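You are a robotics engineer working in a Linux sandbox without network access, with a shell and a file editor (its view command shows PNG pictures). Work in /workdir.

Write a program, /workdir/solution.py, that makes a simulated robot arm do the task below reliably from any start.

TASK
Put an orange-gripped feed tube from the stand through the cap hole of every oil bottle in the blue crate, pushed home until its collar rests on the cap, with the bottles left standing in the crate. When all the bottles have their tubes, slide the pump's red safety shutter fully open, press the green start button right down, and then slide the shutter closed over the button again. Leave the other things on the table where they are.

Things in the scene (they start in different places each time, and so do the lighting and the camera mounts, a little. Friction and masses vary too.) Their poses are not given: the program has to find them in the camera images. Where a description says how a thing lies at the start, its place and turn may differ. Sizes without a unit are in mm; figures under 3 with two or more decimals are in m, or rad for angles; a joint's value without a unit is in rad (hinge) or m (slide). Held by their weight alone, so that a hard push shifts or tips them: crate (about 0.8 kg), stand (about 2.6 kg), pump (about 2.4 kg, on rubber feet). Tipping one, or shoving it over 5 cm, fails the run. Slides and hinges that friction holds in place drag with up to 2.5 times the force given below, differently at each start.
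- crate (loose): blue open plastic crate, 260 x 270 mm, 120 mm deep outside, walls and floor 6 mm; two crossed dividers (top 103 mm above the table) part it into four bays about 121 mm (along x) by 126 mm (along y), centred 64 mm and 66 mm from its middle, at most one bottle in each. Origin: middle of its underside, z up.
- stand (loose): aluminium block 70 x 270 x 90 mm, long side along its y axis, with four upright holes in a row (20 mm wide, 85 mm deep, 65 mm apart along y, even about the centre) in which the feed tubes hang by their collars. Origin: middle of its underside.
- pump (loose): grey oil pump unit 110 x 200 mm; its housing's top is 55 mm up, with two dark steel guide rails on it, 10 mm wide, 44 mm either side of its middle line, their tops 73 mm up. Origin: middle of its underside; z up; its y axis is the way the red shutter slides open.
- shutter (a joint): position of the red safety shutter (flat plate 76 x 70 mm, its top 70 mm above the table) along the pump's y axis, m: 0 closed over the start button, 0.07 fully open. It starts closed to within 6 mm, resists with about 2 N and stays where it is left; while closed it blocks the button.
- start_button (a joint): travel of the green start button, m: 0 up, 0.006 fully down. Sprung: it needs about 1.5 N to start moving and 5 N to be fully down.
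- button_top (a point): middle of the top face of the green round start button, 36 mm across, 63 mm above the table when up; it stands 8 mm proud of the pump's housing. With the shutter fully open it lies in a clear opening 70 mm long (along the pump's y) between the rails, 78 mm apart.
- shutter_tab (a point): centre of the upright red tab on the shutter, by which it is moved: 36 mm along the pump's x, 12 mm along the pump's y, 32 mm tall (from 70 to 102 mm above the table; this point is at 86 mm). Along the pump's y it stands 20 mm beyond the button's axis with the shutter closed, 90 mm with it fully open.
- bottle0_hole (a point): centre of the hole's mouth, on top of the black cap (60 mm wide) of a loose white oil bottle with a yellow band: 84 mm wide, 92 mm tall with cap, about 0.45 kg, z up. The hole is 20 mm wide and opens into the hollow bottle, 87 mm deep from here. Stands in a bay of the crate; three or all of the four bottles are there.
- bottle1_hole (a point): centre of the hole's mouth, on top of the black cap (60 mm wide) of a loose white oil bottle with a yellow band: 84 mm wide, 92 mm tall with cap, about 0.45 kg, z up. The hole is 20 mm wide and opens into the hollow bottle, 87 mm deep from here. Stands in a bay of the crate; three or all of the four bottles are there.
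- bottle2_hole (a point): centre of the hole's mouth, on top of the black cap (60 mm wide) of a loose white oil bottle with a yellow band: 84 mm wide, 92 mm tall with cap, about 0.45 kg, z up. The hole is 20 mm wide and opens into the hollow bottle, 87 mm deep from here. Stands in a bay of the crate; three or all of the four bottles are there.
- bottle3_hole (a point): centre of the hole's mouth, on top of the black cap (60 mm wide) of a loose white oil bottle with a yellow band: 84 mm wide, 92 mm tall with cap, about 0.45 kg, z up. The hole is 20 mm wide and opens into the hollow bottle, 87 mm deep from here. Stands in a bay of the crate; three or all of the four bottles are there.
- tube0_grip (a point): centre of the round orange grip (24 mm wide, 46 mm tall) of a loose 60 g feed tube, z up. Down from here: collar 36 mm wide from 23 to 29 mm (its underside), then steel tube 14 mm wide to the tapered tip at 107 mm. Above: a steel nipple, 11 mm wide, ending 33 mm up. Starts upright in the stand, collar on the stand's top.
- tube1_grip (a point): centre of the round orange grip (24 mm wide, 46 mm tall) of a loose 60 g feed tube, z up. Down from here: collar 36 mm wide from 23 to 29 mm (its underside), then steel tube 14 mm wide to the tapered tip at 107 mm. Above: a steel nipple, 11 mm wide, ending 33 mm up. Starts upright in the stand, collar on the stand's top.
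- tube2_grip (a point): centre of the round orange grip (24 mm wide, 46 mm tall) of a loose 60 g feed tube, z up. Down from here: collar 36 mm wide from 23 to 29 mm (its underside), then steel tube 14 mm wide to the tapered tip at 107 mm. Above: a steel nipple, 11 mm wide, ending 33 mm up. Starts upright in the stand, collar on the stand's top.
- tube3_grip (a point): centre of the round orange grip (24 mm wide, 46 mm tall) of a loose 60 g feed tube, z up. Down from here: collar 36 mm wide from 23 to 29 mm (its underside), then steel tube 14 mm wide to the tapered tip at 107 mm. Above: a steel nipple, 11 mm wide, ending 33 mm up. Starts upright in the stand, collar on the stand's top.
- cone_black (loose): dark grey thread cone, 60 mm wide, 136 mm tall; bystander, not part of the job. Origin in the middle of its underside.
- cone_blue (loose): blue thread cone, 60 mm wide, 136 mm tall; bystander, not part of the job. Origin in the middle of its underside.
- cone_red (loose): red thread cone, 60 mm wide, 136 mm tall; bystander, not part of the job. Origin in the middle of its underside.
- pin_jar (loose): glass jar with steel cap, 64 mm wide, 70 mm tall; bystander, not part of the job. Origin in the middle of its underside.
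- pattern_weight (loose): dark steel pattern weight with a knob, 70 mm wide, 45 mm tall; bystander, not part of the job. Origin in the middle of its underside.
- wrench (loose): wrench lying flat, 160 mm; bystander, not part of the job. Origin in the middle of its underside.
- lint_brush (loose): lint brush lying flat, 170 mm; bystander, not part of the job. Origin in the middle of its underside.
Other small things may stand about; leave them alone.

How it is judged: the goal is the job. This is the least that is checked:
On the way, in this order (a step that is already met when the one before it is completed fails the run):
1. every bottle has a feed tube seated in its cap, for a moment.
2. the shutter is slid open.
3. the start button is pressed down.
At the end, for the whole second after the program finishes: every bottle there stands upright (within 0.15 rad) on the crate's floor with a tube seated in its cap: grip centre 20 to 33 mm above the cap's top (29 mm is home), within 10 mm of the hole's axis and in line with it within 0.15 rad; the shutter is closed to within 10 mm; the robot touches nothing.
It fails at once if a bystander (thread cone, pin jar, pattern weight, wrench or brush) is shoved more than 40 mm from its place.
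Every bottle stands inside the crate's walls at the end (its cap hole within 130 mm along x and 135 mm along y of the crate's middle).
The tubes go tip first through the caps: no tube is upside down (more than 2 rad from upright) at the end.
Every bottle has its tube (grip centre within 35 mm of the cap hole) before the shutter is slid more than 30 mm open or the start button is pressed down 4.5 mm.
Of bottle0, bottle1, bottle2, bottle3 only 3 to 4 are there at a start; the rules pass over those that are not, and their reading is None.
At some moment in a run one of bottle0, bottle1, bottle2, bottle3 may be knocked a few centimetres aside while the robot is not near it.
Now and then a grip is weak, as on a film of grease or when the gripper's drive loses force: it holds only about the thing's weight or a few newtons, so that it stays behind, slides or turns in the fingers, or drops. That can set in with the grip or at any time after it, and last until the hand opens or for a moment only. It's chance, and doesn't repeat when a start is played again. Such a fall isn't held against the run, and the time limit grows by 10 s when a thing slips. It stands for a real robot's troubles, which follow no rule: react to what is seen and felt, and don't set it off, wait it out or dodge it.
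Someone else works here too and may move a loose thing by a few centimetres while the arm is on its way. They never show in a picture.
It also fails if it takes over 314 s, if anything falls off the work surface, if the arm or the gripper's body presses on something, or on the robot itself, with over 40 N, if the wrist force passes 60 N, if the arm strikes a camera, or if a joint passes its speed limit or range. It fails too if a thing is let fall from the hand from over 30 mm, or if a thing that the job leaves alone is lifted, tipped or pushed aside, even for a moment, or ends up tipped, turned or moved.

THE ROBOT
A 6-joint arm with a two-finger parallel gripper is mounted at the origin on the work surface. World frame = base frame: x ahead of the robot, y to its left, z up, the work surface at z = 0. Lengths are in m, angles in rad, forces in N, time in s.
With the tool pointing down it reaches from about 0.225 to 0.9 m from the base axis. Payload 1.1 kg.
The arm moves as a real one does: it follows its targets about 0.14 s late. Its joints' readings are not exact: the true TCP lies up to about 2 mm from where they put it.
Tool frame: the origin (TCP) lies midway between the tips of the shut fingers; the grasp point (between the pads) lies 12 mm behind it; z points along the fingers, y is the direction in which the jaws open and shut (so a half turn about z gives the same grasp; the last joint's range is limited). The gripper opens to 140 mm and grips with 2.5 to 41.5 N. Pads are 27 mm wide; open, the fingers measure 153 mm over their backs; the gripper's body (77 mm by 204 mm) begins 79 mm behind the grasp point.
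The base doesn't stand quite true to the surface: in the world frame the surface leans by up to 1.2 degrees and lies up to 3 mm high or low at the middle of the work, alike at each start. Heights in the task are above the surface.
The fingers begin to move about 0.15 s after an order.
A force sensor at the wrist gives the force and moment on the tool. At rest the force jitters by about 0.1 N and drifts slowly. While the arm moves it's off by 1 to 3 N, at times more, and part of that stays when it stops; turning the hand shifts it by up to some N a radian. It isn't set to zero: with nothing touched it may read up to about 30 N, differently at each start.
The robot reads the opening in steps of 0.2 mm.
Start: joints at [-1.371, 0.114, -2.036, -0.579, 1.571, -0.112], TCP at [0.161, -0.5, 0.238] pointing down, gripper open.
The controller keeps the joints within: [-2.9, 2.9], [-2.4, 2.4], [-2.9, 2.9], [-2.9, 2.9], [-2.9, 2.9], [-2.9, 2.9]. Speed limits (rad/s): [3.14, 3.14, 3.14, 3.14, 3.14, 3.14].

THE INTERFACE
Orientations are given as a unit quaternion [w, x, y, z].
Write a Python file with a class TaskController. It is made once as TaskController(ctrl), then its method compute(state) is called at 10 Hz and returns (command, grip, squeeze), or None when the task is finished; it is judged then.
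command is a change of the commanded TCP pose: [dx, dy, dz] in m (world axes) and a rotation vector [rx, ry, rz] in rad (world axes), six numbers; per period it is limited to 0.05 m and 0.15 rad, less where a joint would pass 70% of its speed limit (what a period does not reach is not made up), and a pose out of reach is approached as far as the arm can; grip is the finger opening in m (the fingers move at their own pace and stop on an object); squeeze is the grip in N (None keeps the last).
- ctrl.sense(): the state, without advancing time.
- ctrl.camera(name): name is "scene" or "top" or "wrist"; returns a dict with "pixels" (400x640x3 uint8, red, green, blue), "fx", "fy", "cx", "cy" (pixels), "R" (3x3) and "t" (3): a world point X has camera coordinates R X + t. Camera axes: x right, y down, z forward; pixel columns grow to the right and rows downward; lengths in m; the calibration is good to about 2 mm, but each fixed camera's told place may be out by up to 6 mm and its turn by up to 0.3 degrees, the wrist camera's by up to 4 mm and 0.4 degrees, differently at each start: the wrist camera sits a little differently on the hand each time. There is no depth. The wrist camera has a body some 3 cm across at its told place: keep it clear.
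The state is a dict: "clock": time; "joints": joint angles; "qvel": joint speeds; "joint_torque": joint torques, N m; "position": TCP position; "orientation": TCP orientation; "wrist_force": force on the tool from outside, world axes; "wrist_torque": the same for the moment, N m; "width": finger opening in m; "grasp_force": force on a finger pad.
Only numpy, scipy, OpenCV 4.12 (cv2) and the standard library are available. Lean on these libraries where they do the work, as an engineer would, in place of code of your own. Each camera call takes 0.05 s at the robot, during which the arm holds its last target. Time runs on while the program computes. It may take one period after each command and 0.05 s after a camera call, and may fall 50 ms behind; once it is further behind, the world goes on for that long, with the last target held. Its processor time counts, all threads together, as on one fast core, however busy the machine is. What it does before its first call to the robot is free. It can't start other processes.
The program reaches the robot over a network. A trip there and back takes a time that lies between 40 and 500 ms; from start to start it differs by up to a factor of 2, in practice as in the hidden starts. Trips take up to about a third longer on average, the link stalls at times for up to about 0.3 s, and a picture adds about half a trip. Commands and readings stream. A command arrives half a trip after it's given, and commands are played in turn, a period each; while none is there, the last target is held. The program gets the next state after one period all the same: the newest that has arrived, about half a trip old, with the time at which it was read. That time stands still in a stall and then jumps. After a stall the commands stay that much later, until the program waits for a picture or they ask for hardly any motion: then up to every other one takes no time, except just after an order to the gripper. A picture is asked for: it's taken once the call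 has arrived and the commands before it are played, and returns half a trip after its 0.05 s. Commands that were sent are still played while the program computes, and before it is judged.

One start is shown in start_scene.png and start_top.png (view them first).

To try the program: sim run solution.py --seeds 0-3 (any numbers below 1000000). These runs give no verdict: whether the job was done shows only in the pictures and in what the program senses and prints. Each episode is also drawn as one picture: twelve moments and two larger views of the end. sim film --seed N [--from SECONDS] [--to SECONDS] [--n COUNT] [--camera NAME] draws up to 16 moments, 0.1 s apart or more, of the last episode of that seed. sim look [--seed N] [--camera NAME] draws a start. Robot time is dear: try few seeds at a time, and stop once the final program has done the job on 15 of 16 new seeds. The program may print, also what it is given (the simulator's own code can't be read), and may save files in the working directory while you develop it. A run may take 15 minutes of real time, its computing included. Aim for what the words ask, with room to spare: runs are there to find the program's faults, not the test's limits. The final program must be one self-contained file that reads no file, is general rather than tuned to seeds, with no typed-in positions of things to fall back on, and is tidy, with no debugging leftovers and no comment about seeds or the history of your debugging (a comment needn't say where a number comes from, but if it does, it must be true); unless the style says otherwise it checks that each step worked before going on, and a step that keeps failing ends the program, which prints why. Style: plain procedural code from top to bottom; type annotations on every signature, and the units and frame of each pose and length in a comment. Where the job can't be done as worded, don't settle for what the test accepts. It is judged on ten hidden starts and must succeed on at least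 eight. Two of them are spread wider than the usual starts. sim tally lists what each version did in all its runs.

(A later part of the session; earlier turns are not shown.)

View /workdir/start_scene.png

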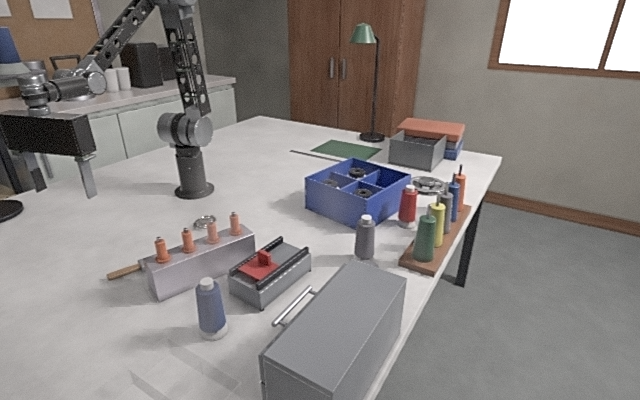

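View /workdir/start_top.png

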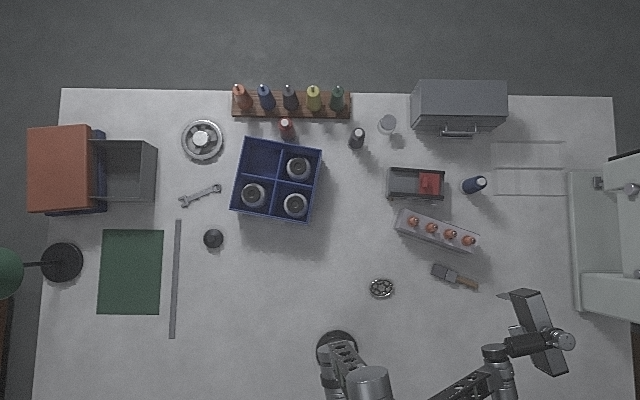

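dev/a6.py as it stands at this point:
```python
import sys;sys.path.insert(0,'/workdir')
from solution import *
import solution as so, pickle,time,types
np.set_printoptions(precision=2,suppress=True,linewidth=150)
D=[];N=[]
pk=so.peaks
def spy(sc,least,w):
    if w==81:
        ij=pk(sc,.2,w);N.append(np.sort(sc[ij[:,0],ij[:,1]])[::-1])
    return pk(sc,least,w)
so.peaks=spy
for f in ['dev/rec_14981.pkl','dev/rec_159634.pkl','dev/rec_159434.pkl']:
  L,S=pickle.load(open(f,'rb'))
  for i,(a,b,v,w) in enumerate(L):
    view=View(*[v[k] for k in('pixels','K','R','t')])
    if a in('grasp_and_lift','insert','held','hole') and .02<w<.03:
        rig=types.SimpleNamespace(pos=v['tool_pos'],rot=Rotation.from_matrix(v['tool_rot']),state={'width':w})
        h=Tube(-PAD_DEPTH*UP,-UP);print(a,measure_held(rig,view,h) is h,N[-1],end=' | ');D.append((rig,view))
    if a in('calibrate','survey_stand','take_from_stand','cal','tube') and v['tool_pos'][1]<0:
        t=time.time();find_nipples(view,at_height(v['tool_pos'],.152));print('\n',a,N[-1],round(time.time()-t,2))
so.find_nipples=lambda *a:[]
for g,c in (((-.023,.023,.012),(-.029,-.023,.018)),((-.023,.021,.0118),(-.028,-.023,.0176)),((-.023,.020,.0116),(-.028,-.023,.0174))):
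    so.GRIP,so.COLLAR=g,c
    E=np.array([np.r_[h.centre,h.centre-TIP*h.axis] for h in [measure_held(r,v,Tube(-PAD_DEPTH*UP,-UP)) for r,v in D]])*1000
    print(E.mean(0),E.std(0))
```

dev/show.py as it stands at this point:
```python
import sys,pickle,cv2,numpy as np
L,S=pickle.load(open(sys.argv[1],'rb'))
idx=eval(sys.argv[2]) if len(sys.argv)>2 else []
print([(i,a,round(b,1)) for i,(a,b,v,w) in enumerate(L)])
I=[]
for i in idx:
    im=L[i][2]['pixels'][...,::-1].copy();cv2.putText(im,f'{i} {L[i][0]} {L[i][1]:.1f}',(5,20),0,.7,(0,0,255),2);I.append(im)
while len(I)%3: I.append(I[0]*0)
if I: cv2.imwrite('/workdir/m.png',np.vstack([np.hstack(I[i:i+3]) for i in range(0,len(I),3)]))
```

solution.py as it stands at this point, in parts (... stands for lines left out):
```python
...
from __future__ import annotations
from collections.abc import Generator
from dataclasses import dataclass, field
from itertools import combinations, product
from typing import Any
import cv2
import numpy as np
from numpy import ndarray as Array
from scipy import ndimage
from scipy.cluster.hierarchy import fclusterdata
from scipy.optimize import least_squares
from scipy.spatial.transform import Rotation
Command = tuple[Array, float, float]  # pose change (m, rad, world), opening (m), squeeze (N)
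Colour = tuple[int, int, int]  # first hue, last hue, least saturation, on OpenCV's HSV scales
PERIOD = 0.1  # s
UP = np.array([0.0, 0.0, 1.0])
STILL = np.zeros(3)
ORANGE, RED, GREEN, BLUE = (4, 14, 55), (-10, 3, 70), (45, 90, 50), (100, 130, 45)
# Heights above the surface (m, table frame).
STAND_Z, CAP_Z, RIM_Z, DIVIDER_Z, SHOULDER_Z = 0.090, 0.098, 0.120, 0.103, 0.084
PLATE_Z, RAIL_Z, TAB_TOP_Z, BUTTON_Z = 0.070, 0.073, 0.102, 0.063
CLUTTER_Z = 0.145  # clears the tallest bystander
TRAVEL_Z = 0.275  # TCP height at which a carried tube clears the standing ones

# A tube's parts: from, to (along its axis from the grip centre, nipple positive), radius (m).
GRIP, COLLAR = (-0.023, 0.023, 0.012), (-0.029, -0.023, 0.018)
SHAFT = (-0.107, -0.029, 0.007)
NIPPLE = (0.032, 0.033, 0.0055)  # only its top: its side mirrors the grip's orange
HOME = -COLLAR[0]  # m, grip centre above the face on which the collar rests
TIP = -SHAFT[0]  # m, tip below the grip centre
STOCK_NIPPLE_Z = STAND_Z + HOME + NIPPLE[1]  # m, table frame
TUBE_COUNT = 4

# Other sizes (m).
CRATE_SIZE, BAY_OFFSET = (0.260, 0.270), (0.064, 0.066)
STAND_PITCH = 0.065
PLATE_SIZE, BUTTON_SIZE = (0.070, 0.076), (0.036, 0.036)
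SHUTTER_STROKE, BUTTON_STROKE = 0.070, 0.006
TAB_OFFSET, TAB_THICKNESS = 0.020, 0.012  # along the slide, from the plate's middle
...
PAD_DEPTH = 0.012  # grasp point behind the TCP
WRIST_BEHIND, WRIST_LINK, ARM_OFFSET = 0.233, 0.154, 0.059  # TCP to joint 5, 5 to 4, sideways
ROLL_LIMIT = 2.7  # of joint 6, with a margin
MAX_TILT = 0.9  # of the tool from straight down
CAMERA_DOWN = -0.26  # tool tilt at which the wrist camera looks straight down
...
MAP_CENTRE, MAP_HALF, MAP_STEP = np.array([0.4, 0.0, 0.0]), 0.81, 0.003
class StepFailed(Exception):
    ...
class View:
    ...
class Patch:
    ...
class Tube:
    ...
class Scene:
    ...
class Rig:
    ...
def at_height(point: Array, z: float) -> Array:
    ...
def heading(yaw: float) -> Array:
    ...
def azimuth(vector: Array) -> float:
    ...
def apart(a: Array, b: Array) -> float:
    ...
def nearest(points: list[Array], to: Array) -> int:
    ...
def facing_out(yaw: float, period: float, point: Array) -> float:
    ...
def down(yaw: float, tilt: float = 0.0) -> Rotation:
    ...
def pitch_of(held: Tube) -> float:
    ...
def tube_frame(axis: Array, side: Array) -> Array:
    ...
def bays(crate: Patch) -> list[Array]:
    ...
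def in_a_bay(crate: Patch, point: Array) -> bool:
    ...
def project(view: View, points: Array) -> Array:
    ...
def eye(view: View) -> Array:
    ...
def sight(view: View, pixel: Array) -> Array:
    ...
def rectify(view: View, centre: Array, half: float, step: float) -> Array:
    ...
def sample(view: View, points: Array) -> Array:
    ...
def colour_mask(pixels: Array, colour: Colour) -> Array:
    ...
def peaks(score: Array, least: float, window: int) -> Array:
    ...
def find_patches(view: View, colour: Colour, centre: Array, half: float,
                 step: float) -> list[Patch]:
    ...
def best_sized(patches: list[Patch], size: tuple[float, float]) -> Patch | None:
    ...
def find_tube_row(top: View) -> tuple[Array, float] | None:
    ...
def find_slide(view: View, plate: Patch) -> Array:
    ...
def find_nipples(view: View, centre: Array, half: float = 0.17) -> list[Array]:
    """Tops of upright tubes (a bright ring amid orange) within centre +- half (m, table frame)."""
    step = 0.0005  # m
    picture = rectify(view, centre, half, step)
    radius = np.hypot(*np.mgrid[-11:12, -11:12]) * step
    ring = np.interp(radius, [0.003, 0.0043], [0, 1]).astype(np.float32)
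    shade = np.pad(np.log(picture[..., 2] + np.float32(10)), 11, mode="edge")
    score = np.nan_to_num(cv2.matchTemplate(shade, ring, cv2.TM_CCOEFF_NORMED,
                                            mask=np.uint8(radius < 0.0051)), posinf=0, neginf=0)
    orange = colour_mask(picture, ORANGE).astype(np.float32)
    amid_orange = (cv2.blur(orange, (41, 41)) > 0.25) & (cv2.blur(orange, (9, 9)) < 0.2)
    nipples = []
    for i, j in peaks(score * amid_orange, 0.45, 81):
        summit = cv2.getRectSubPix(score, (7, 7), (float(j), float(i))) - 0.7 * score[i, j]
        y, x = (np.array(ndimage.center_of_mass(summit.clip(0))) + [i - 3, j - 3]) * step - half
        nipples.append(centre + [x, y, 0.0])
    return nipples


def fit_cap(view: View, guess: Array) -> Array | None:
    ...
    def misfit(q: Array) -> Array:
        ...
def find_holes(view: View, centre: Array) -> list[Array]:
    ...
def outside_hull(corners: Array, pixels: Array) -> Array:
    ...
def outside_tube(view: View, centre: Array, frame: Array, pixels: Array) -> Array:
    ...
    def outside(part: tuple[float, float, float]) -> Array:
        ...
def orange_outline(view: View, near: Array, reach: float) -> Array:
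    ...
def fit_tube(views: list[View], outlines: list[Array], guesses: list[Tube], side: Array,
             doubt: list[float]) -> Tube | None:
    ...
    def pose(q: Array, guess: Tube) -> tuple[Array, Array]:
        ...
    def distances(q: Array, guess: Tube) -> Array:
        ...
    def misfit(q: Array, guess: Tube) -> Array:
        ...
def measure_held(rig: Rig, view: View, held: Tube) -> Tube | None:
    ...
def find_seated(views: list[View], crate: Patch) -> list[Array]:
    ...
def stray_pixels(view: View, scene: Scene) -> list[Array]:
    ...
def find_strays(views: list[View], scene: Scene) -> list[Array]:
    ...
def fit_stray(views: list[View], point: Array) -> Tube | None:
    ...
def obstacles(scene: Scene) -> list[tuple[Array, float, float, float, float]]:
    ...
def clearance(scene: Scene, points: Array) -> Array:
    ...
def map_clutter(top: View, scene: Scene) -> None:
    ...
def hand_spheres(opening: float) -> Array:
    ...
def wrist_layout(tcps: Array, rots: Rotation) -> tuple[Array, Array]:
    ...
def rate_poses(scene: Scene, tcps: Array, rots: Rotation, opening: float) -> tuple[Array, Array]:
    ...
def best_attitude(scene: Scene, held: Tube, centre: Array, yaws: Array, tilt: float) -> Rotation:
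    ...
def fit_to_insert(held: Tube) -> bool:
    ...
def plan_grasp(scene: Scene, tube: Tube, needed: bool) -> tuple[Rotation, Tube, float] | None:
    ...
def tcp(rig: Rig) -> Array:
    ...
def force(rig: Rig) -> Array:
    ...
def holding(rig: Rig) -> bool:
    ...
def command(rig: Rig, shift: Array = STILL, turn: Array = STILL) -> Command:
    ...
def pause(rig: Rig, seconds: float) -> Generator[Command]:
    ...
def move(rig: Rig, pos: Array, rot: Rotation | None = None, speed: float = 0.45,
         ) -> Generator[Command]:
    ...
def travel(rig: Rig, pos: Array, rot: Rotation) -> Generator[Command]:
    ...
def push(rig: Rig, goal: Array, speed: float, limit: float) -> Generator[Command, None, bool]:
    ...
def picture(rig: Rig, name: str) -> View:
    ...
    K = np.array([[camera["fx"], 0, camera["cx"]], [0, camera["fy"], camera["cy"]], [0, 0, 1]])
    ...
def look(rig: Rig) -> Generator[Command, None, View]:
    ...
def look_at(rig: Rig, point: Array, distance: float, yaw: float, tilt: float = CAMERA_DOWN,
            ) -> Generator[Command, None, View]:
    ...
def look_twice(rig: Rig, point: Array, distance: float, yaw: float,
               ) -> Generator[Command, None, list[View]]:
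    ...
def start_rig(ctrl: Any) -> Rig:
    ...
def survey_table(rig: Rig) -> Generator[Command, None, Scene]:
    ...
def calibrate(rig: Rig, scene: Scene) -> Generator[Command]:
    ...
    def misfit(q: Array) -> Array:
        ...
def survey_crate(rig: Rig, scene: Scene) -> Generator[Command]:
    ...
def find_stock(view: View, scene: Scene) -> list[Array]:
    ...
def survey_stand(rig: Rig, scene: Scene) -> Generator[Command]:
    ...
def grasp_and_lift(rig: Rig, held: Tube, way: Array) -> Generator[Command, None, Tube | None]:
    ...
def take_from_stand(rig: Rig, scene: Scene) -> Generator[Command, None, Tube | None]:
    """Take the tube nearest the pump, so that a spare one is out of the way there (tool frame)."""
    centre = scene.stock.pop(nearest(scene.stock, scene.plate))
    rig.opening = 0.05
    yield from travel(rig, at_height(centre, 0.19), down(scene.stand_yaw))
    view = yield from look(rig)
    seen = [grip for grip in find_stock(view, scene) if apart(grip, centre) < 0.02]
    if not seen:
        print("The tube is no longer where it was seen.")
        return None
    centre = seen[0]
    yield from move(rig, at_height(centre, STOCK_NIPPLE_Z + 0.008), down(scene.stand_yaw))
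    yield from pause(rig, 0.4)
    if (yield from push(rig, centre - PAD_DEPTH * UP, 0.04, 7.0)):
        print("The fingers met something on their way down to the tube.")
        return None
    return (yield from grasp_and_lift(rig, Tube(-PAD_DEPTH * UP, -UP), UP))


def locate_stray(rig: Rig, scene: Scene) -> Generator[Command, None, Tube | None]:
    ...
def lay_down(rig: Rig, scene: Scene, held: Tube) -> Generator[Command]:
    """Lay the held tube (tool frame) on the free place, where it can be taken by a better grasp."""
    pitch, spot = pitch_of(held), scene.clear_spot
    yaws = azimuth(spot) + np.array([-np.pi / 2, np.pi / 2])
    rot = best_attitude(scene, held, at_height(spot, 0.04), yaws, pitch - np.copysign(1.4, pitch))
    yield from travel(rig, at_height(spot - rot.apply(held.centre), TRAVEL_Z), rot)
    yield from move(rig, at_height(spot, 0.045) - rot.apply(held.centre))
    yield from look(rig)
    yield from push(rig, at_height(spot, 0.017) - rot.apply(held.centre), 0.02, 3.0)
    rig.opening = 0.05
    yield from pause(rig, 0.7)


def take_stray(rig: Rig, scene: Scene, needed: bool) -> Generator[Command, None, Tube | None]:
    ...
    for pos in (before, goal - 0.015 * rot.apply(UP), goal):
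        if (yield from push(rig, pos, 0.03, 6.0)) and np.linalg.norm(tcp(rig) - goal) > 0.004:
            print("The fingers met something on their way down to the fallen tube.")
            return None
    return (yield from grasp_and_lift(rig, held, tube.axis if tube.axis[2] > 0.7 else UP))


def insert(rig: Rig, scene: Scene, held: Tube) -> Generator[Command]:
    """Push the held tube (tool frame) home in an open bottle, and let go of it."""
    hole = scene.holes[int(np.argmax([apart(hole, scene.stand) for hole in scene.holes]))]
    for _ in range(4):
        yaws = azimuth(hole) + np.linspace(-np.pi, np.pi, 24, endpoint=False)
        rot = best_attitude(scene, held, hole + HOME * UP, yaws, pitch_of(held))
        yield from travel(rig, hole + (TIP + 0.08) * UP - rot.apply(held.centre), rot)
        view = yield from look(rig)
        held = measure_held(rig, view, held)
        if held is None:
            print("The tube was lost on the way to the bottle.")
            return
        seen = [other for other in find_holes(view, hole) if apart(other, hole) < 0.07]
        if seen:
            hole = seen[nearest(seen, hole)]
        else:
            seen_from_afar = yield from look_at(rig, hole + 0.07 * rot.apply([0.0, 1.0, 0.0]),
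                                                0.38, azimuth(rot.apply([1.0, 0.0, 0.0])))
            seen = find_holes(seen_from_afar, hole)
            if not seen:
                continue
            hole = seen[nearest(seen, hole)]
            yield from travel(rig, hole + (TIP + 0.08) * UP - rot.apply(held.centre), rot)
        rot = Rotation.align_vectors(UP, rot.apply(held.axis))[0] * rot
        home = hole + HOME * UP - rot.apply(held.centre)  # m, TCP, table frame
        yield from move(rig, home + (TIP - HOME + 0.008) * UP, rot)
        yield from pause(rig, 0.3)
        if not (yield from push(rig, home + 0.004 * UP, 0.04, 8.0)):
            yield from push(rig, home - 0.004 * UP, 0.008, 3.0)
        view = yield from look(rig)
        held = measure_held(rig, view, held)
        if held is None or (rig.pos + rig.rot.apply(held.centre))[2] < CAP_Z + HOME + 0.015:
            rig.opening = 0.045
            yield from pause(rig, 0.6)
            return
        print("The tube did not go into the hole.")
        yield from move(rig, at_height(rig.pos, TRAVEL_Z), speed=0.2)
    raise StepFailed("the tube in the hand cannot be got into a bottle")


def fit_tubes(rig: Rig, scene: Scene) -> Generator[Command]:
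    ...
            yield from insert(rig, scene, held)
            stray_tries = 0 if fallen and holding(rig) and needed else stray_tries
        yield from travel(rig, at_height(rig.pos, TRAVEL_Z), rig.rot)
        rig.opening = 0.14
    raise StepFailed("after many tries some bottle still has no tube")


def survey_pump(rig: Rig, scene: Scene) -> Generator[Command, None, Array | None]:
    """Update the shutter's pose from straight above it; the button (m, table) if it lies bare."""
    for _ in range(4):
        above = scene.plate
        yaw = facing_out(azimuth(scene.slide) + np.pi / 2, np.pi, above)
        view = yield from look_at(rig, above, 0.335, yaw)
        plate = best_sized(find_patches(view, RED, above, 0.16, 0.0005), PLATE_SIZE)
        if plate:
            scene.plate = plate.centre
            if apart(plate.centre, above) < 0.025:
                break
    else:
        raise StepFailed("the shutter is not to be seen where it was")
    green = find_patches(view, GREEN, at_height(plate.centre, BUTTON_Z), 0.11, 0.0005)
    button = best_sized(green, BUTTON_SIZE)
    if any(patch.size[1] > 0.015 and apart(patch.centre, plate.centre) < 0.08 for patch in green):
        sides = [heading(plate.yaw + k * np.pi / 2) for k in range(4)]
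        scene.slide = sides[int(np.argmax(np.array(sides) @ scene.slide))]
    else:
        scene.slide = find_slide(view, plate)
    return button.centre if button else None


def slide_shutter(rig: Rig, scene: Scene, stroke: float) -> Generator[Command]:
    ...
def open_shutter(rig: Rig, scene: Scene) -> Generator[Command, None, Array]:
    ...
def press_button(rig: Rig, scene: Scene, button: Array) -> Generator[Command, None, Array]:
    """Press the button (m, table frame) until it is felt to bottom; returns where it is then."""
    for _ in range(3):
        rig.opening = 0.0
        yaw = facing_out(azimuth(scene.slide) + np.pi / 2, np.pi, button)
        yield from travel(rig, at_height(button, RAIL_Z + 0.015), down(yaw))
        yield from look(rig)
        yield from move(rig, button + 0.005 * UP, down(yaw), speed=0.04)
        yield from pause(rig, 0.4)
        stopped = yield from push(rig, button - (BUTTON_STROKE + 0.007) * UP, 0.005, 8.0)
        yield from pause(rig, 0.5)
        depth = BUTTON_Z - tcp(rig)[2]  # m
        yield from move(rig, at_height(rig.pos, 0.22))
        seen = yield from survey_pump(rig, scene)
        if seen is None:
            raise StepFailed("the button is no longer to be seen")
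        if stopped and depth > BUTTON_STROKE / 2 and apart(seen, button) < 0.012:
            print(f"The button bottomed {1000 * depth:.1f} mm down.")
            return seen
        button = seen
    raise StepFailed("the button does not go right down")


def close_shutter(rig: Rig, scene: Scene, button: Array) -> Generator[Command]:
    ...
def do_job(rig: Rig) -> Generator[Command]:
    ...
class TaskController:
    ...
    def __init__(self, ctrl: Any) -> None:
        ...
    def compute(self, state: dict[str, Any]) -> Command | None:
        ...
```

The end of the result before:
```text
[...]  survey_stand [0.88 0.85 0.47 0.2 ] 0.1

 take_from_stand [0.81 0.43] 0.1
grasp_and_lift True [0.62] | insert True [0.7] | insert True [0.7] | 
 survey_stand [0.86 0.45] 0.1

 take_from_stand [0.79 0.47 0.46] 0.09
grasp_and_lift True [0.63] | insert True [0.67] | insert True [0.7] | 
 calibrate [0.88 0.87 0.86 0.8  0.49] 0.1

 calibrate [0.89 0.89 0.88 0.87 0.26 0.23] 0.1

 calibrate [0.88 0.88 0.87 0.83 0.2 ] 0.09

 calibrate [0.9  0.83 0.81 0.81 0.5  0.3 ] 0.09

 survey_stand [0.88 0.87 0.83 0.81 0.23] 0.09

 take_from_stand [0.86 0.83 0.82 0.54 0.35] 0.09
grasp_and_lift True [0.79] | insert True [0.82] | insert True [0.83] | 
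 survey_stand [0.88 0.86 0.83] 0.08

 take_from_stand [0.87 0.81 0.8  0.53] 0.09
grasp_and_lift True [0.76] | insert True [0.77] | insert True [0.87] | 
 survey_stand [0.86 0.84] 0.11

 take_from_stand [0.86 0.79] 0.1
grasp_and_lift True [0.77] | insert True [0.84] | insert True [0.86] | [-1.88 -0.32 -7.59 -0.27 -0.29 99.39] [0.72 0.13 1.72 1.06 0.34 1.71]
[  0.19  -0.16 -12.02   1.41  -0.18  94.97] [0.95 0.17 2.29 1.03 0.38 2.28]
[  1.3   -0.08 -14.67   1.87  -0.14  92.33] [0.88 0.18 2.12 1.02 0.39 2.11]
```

```bash
cd /workdir; python3 - <<'E'
s=open('solution.py').read()
def rep(a,b):
    global s
    assert s.count(a)==1,(s.count(a),a)
    s=s.replace(a,b)
rep("(-0.023, 0.023, 0.012), (-0.029, -0.023, 0.018)","(-0.023, 0.021, 0.0118), (-0.028, -0.023, 0.0177)  # inside their chamfers")
rep("HOME = -COLLAR[0]  #","HOME = 0.029  #")
rep("radius = np.hypot(*np.mgrid[-11:12, -11:12]) * step","radius = np.hypot(*np.mgrid[-17:18, -17:18]) * step")
rep("np.float32(10)), 11,","np.float32(10)), 17,")
rep('''    amid_orange = (cv2.blur(orange, (41, 41)) > 0.25) & (cv2.blur(orange, (9, 9)) < 0.2)
''','''    around, within = (radius > 0.006) & (radius < 0.0085), radius < 0.0045
    amid_orange = cv2.filter2D(orange, -1, around / around.sum() - within / within.sum()) > 0.35
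''')
rep("peaks(score * amid_orange, 0.45, 81)","peaks(score * amid_orange, 0.55, 81)")
open('solution.py','w').write(s)
E
python3 dev/a6.py | tr -s '\n'
```

```text

 cal [0.89 0.88 0.86 0.83] 0.19
 cal [0.9  0.9  0.87 0.85] 0.19
 cal [0.89 0.87 0.86 0.86] 0.2
 cal [0.9  0.88 0.85 0.85] 0.18
 tube [0.88 0.88 0.85] 0.2
held True [0.85] | hole True [0.87] | 
 tube [0.88 0.86] 0.2
held True [0.82] | hole True [0.91] | 
 tube [0.87] 0.19
held True [0.85] | 
 tube [0.89] 0.2
held True [0.86] | hole True [0.87] | 
 calibrate [0.88 0.88 0.86 0.82] 0.19
 calibrate [0.88 0.87 0.87 0.83] 0.19
 calibrate [0.88 0.83 0.81 0.78] 0.2
 calibrate [0.82 0.81 0.79 0.79] 0.19
 survey_stand [0.88 0.87 0.86 0.83] 0.2
 take_from_stand [0.85 0.82 0.8  0.8 ] 0.2
grasp_and_lift True [0.65] | insert True [0.76] | insert True [0.78] | 
 survey_stand [0.88 0.88 0.85] 0.18
 take_from_stand [0.9  0.82 0.75] 0.21
grasp_and_lift True [0.6] | insert True [0.7] | insert True [0.74] | 
 survey_stand [0.88 0.85] 0.2
 take_from_stand [0.81 0.32] 0.2
grasp_and_lift True [0.62] | insert True [0.7] | insert True [0.7] | 
 survey_stand [0.86] 0.19
 take_from_stand [0.79] 0.2
grasp_and_lift True [0.63] | insert True [0.67] | insert True [0.7] | 
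 calibrate [0.88 0.87 0.86 0.8 ] 0.18
 calibrate [0.89 0.89 0.88 0.87] 0.18
 calibrate [0.88 0.88 0.87 0.83] 0.18
 calibrate [0.9  0.83 0.81 0.81] 0.2
 survey_stand [0.88 0.87 0.83 0.81] 0.17
 take_from_stand [0.86 0.83 0.82 0.34] 0.18
grasp_and_lift True [0.79] | insert True [0.82] | insert True [0.83] | 
 survey_stand [0.88 0.86 0.83] 0.16
 take_from_stand [0.87 0.81 0.8 ] 0.2
grasp_and_lift True [0.76] | insert True [0.77] | insert True [0.87] | 
 survey_stand [0.86 0.84] 0.19
 take_from_stand [0.86 0.79] 0.19
grasp_and_lift True [0.77] | insert True [0.84] | insert True [0.86] | [-1.88 -0.32 -7.59 -0.27 -0.29 99.39] [0.72 0.13 1.72 1.06 0.34 1.71]
[  0.19  -0.16 -12.02   1.41  -0.18  94.97] [0.95 0.17 2.29 1.03 0.38 2.28]
[  1.3   -0.08 -14.67   1.87  -0.14  92.33] [0.88 0.18 2.12 1.02 0.39 2.11]
```

```bash
cd /workdir; python3 - <<'E'
s=open('solution.py').read()
def rep(a,b):
    global s
    assert s.count(a)==1,(s.count(a),a)
    s=s.replace(a,b)
a=s.index("def insert(");b=s.index("def survey_pump(")
s=s[:a]+'''def find_hole_near(view: View, guess: Array) -> Array | None:
    """The open hole that a view shows nearest to guess (m, table frame), if one is near."""
    holes = [hole for hole in find_holes(view, guess) if apart(hole, guess) < 0.08]
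    return holes[nearest(holes, guess)] if holes else None


def insert(rig: Rig, scene: Scene, held: Tube) -> Generator[Command]:
    """Push the held tube (tool frame) home in the farthest waiting bottle, and let go of it."""
    waiting = [bottle for bottle in scene.bottles
               if all(apart(bottle, centre) > 0.04 for centre in scene.seated)]
    hole = waiting[int(np.argmax([apart(bottle, scene.stand) for bottle in waiting]))]
    hover = (TIP + 0.08) * UP  # m, grip centre over the hole
    for _ in range(4):
        yaws = azimuth(hole) + np.linspace(-np.pi, np.pi, 24, endpoint=False)
        rot = best_attitude(scene, held, hole + HOME * UP, yaws, pitch_of(held))
        yield from travel(rig, hole + hover - rot.apply(held.centre), rot)
        view = yield from look(rig)
        seen = find_hole_near(view, hole)
        if seen is None and holding(rig):  # the tube hides it: look from one side
            yield from move(rig, rig.pos + rot.apply([0.0, 0.06, 0.0]))
            view = yield from look(rig)
            seen = find_hole_near(view, hole)
        held = measure_held(rig, view, held)
        if held is None:
            print("The tube was lost on the way to the bottle.")
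            return
        if not fit_to_insert(held):
            yield from lay_down(rig, scene, held)
            return
        if seen is None:
            yield from survey_crate(rig, scene)
            hole = scene.holes[nearest(scene.holes, hole)] if scene.holes else hole
            continue
        hole, rot = seen, Rotation.align_vectors(UP, rot.apply(held.axis))[0] * rot
        home = hole + HOME * UP - rot.apply(held.centre)  # m, TCP, table frame
        if apart(home, rig.pos) > 0.02:
            yield from move(rig, at_height(home, rig.pos[2]), rot)
        yield from move(rig, home + (TIP - HOME + 0.01) * UP, rot)
        yield from pause(rig, 0.3)
        if not (yield from push(rig, home + 0.003 * UP, 0.04, 8.0)):
            yield from push(rig, home - 0.009 * UP, 0.008, 3.0)
        view = yield from look(rig)
        held = measure_held(rig, view, held)
        if held is None or (rig.pos + rig.rot.apply(held.centre))[2] < CAP_Z + HOME + 0.015:
            rig.opening = 0.045
            yield from pause(rig, 0.6)
            return
        print("The tube did not go into the hole.")
        yield from move(rig, at_height(rig.pos, TRAVEL_Z), speed=0.2)
    raise StepFailed("the tube in the hand cannot be got into a bottle")


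def fit_tubes(rig: Rig, scene: Scene) -> Generator[Command]:
    """Bring tubes, fallen ones first, until a look into the crate shows one in every bottle."""
    misses = 0  # tries in a row at a fallen tube that came to nothing
    for _ in range(12):
        yield from survey_crate(rig, scene)
        wanted = len(scene.bottles) - len(scene.seated)
        print(f"{len(scene.seated)} of {len(scene.bottles)} bottles have their tube.")
        if wanted == 0:
            return
        yield from survey_stand(rig, scene)
        fallen = len(scene.stock) + len(scene.seated) < TUBE_COUNT
        needed = not scene.stock or not scene.holes
        if needed and misses >= 4:
            raise StepFailed("a fallen tube that is needed cannot be picked up")
        if needed or (fallen and misses == 0):
            held = yield from take_stray(rig, scene, needed)
            if held and not fit_to_insert(held):
                yield from lay_down(rig, scene, held)
                held = yield from take_stray(rig, scene, needed)
            misses = 0 if held else misses + 1
        else:
            held = yield from take_from_stand(rig, scene)
        if held and fit_to_insert(held):
            yield from insert(rig, scene, held)
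        elif held:
            yield from lay_down(rig, scene, held)
        yield from move(rig, at_height(rig.pos, TRAVEL_Z))
        rig.opening = 0.14
    raise StepFailed("after many tries some bottle still has no tube")


'''+s[b:]
rep('''    rig.opening = 0.05
    yield from pause(rig, 0.7)
''','''    rig.opening = 0.05
    yield from pause(rig, 0.7)
    yield from move(rig, at_height(rig.pos, TRAVEL_Z))
''')
rep("0.005, 8.0)","0.005, 7.5)")
rep('''    yield from move(rig, at_height(centre, STOCK_NIPPLE_Z + 0.008), down(scene.stand_yaw))
    yield from pause(rig, 0.4)''','''    yield from move(rig, at_height(centre, STOCK_NIPPLE_Z + 0.008), down(scene.stand_yaw))
    yield from pause(rig, 0.3)''')
open('solution.py','w').write(s)
E
cat > dev/inj.py <<'E'

import random as _rn
_I={'n':0,'at':None,'open':0,'armed':False}
_tfs=take_from_stand
def take_from_stand(rig,scene):
    h=yield from _tfs(rig,scene)
    if h and _I['n']<NDROP: _I.update(armed=True,p0=rig.pos.copy(),at=_rn.uniform(*FRAC)*apart(rig.pos,scene.crate.centre))
    return h
def inject(rig,st,c):
    if _I['armed'] and apart(rig.pos,_I['p0'])>_I['at']:
        _I.update(armed=False,open=3,n=_I['n']+1);print('  INJECT drop',st['clock'],rig.pos)
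    if _I['open']>0:
        _I['open']-=1;return (c[0],0.04,c[2])
    return c
def open_shutter(rig,scene):
    raise StepFailed('dev: tubes only')
    yield
E
(cat solution.py dev/rec.py dev/inj.py; echo "NDROP=3;FRAC=(.05,.55)") > dev/d.py; sim run dev/d.py --seeds 5
```

```text
seed 5: ran (187.15 s, 3.62 s of it while the program computed)
  peaks (forces smoothed over 0.04 s; joint_speed as a share of its limit): {'wrist_N': 32.02, 'joint_speed': 0.59}; upsets: ['bottle3 knocked at 52.2 s']
  printed:
      cal [ 0.2027 -4.0743 -0.1287  1.0868  1.7828  0.4128] [-6.4085 -8.1058  0.    ] [-0.     -0.     -6.3191] 17.3
      crate 21.8 holes 4 seated z []
    0 of 4 bottles have their tube.
      INJECT drop 32.7917 [ 0.4673 -0.1288  0.2736]
      held 35.1 w 0.00043 None
    The tube was lost on the way to the bottle.
      crate 38.5 holes 4 seated z []
    0 of 4 bottles have their tube.
      stray 48.2 [0.4883 0.0104 0.0213] Tube(centre=array([0.4892, 0.0147, 0.0249]), axis=array([ 0.1582,  0.9586, -0.2368])) 1.41
      plan None 0.1
    The fallen tube is out of the fingers' reach.
      crate 52.9 holes 4 seated z []
    0 of 4 bottles have their tube.
      INJECT drop 63.9167 [ 0.4268 -0.218   0.2736]
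      held 66.5 w 0.00043 None
    The tube was lost on the way to the bottle.
      crate 69.9 holes 4 seated z []
    0 of 4 bottles have their tube.
      INJECT drop 80.7833 [ 0.3804 -0.2701  0.2737]
      held 83.5 w 0.00043 None
    The tube was lost on the way to the bottle.
      crate 87.0 holes 4 seated z []
    0 of 4 bottles have their tube.
      held 101.2 w 0.02365 (array([  0.0354,   0.2725, -11.9718]), 0.007, 'was', array([ -0.,  -0., -12.]), 0.0)
      push 106.2 True err [ 0.8449  1.0859 10.3855] (0.008, 3.0)
      held 107.0 w 0.02365 (array([-0.4992,  0.1586, -9.4705]), 0.035, 'was', array([  0.0354,   0.2725, -11.9718]), 0.007)
      crate 111.9 holes 3 seated z [0.1291]
    1 of 4 bottles have their tube.
      stray 121.8 [0.4795 0.0098 0.0224] Tube(centre=array([0.4786, 0.0156, 0.0234]), axis=array([-0.1827,  0.9417,  0.2825])) 1.52
      plan (array([ 0.4577, -0.3484, -0.818 ]), array([ 0.0092, -0.    ,  0.0017]), 0.87, 0.034) 0.11
      held 133.4 w 0.00043 None
    The tube did not stay in the fingers.
      crate 137.9 holes 3 seated z [0.129]
    1 of 4 bottles have their tube.
      stray 147.9 [0.4853 0.0084 0.0213] Tube(centre=array([0.4855, 0.0144, 0.0225]), axis=array([-0.0159,  0.9478,  0.3183])) 1.38
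      plan (array([ 0.3896, -0.3917, -0.8335]), array([0.0092, 0.    , 0.0017]), 0.87, 0.034) 0.12
      push 154.9 True err [-0.2421  1.1922 16.2786] (0.03, 6.0)
    The fingers met something on their way down to the fallen tube.
      crate 160.5 holes 3 seated z [0.1292]
    1 of 4 bottles have their tube.
      stray 170.5 [0.4854 0.0084 0.0207] Tube(centre=array([0.4855, 0.0145, 0.0233]), axis=array([-0.0142,  0.9532,  0.302 ])) 1.41
      plan (array([ 0.3891, -0.4067, -0.8266]), array([ 0.0092, -0.    ,  0.0017]), 0.87, 0.034) 0.1
      push 177.2 True err [-0.454   1.6058 18.4499] (0.03, 6.0)
    The fingers met something on their way down to the fallen tube.
      crate 182.8 holes 3 seated z [0.1295]
    1 of 4 bottles have their tube.
    Stopped: a fallen tube that is needed cannot be picked up.
    /workdir/dev/rec_164228.pkl
seed 5 drawn, picture: /workdir/pics/film_6_5.png
1 run
```

View /workdir/pics/film_6_5.png

```bash
cd /workdir; python3 dev/show.py dev/rec_164228.pkl >/dev/null;  python3 dev/show.py dev/rec_164228.pkl "[i for i,l in enumerate(L) if 40<l[1]<49 or 113<l[1]<135 or 146<l[1]<153][:18]"
```

View /workdir/m.png

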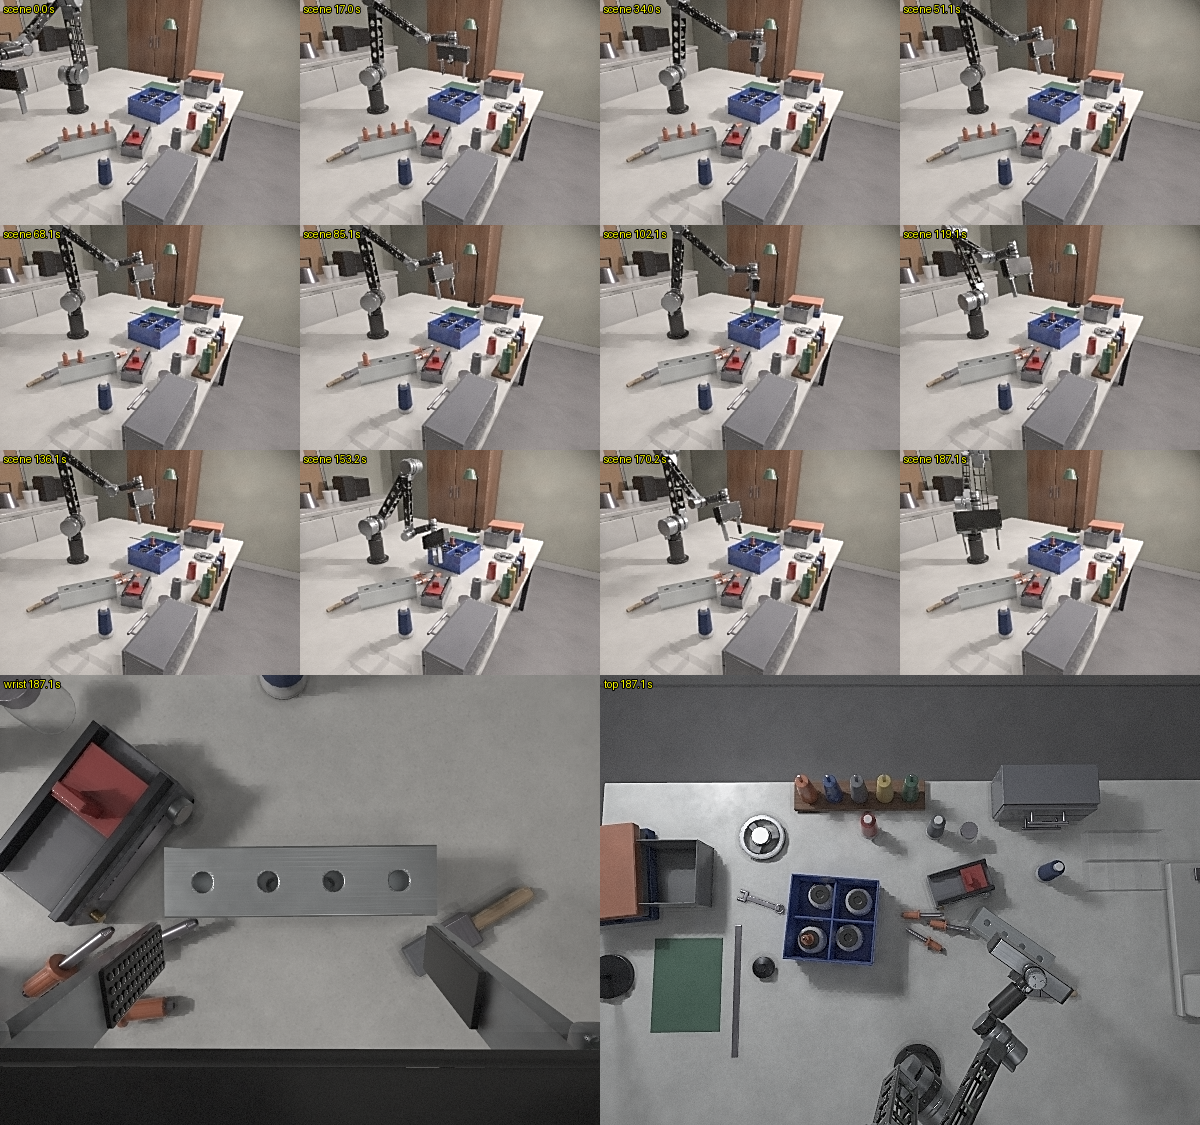

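```text
[(0, 'top', 0), (1, 'calibrate', 2.9), (2, 'calibrate', 5.3), (3, 'calibrate', 7.0), (4, 'calibrate', 9.2), (5, 'calibrate', 12.0), (6, 'calibrate', 14.2), (7, 'calibrate', 16.5), (8, 'calibrate', 17.3), (9, 'survey_crate', 20.2), (10, 'survey_crate', 21.8), (11, 'survey_stand', 24.6), (12, 'take_from_stand', 26.6), (13, 'grasp_and_lift', 32.4), (14, 'insert', 35.1), (15, 'survey_crate', 36.9), (16, 'survey_crate', 38.5), (17, 'survey_stand', 41.3), (18, 'locate_stray', 43.2), (19, 'locate_stray', 44.8), (20, 'locate_stray', 46.6), (21, 'locate_stray', 48.2), (22, 'survey_crate', 51.3), (23, 'survey_crate', 52.9), (24, 'survey_stand', 55.9), (25, 'take_from_stand', 57.7), (26, 'grasp_and_lift', 63.6), (27, 'insert', 66.5), (28, 'survey_crate', 68.3), (29, 'survey_crate', 69.9), (30, 'survey_stand', 72.8), (31, 'take_from_stand', 74.6), (32, 'grasp_and_lift', 80.5), (33, 'insert', 83.5), (34, 'survey_crate', 85.4), (35, 'survey_crate', 87.0), (36, 'survey_stand', 90.0), (37, 'take_from_stand', 92.1), (38, 'grasp_and_lift', 97.9), (39, 'insert', 101.2), (40, 'insert', 107.0), (41, 'survey_crate', 110.3), (42, 'survey_crate', 111.9), (43, 'survey_stand', 114.9), (44, 'locate_stray', 116.9), (45, 'locate_stray', 118.5), (46, 'locate_stray', 120.2), (47, 'locate_stray', 121.8), (48, 'take_stray', 126.4), (49, 'grasp_and_lift', 133.4), (50, 'survey_crate', 136.3), (51, 'survey_crate', 137.9), (52, 'survey_stand', 140.9), (53, 'locate_stray', 142.8), (54, 'locate_stray', 144.5), (55, 'locate_stray', 146.3), (56, 'locate_stray', 147.9), (57, 'take_stray', 152.8), (58, 'survey_crate', 158.9), (59, 'survey_crate', 160.5), (60, 'survey_stand', 163.5), (61, 'locate_stray', 165.5), (62, 'locate_stray', 167.1), (63, 'locate_stray', 168.9), (64, 'locate_stray', 170.5), (65, 'take_stray', 175.1), (66, 'survey_crate', 181.2), (67, 'survey_crate', 182.8), (68, 'survey_stand', 185.7)]
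```

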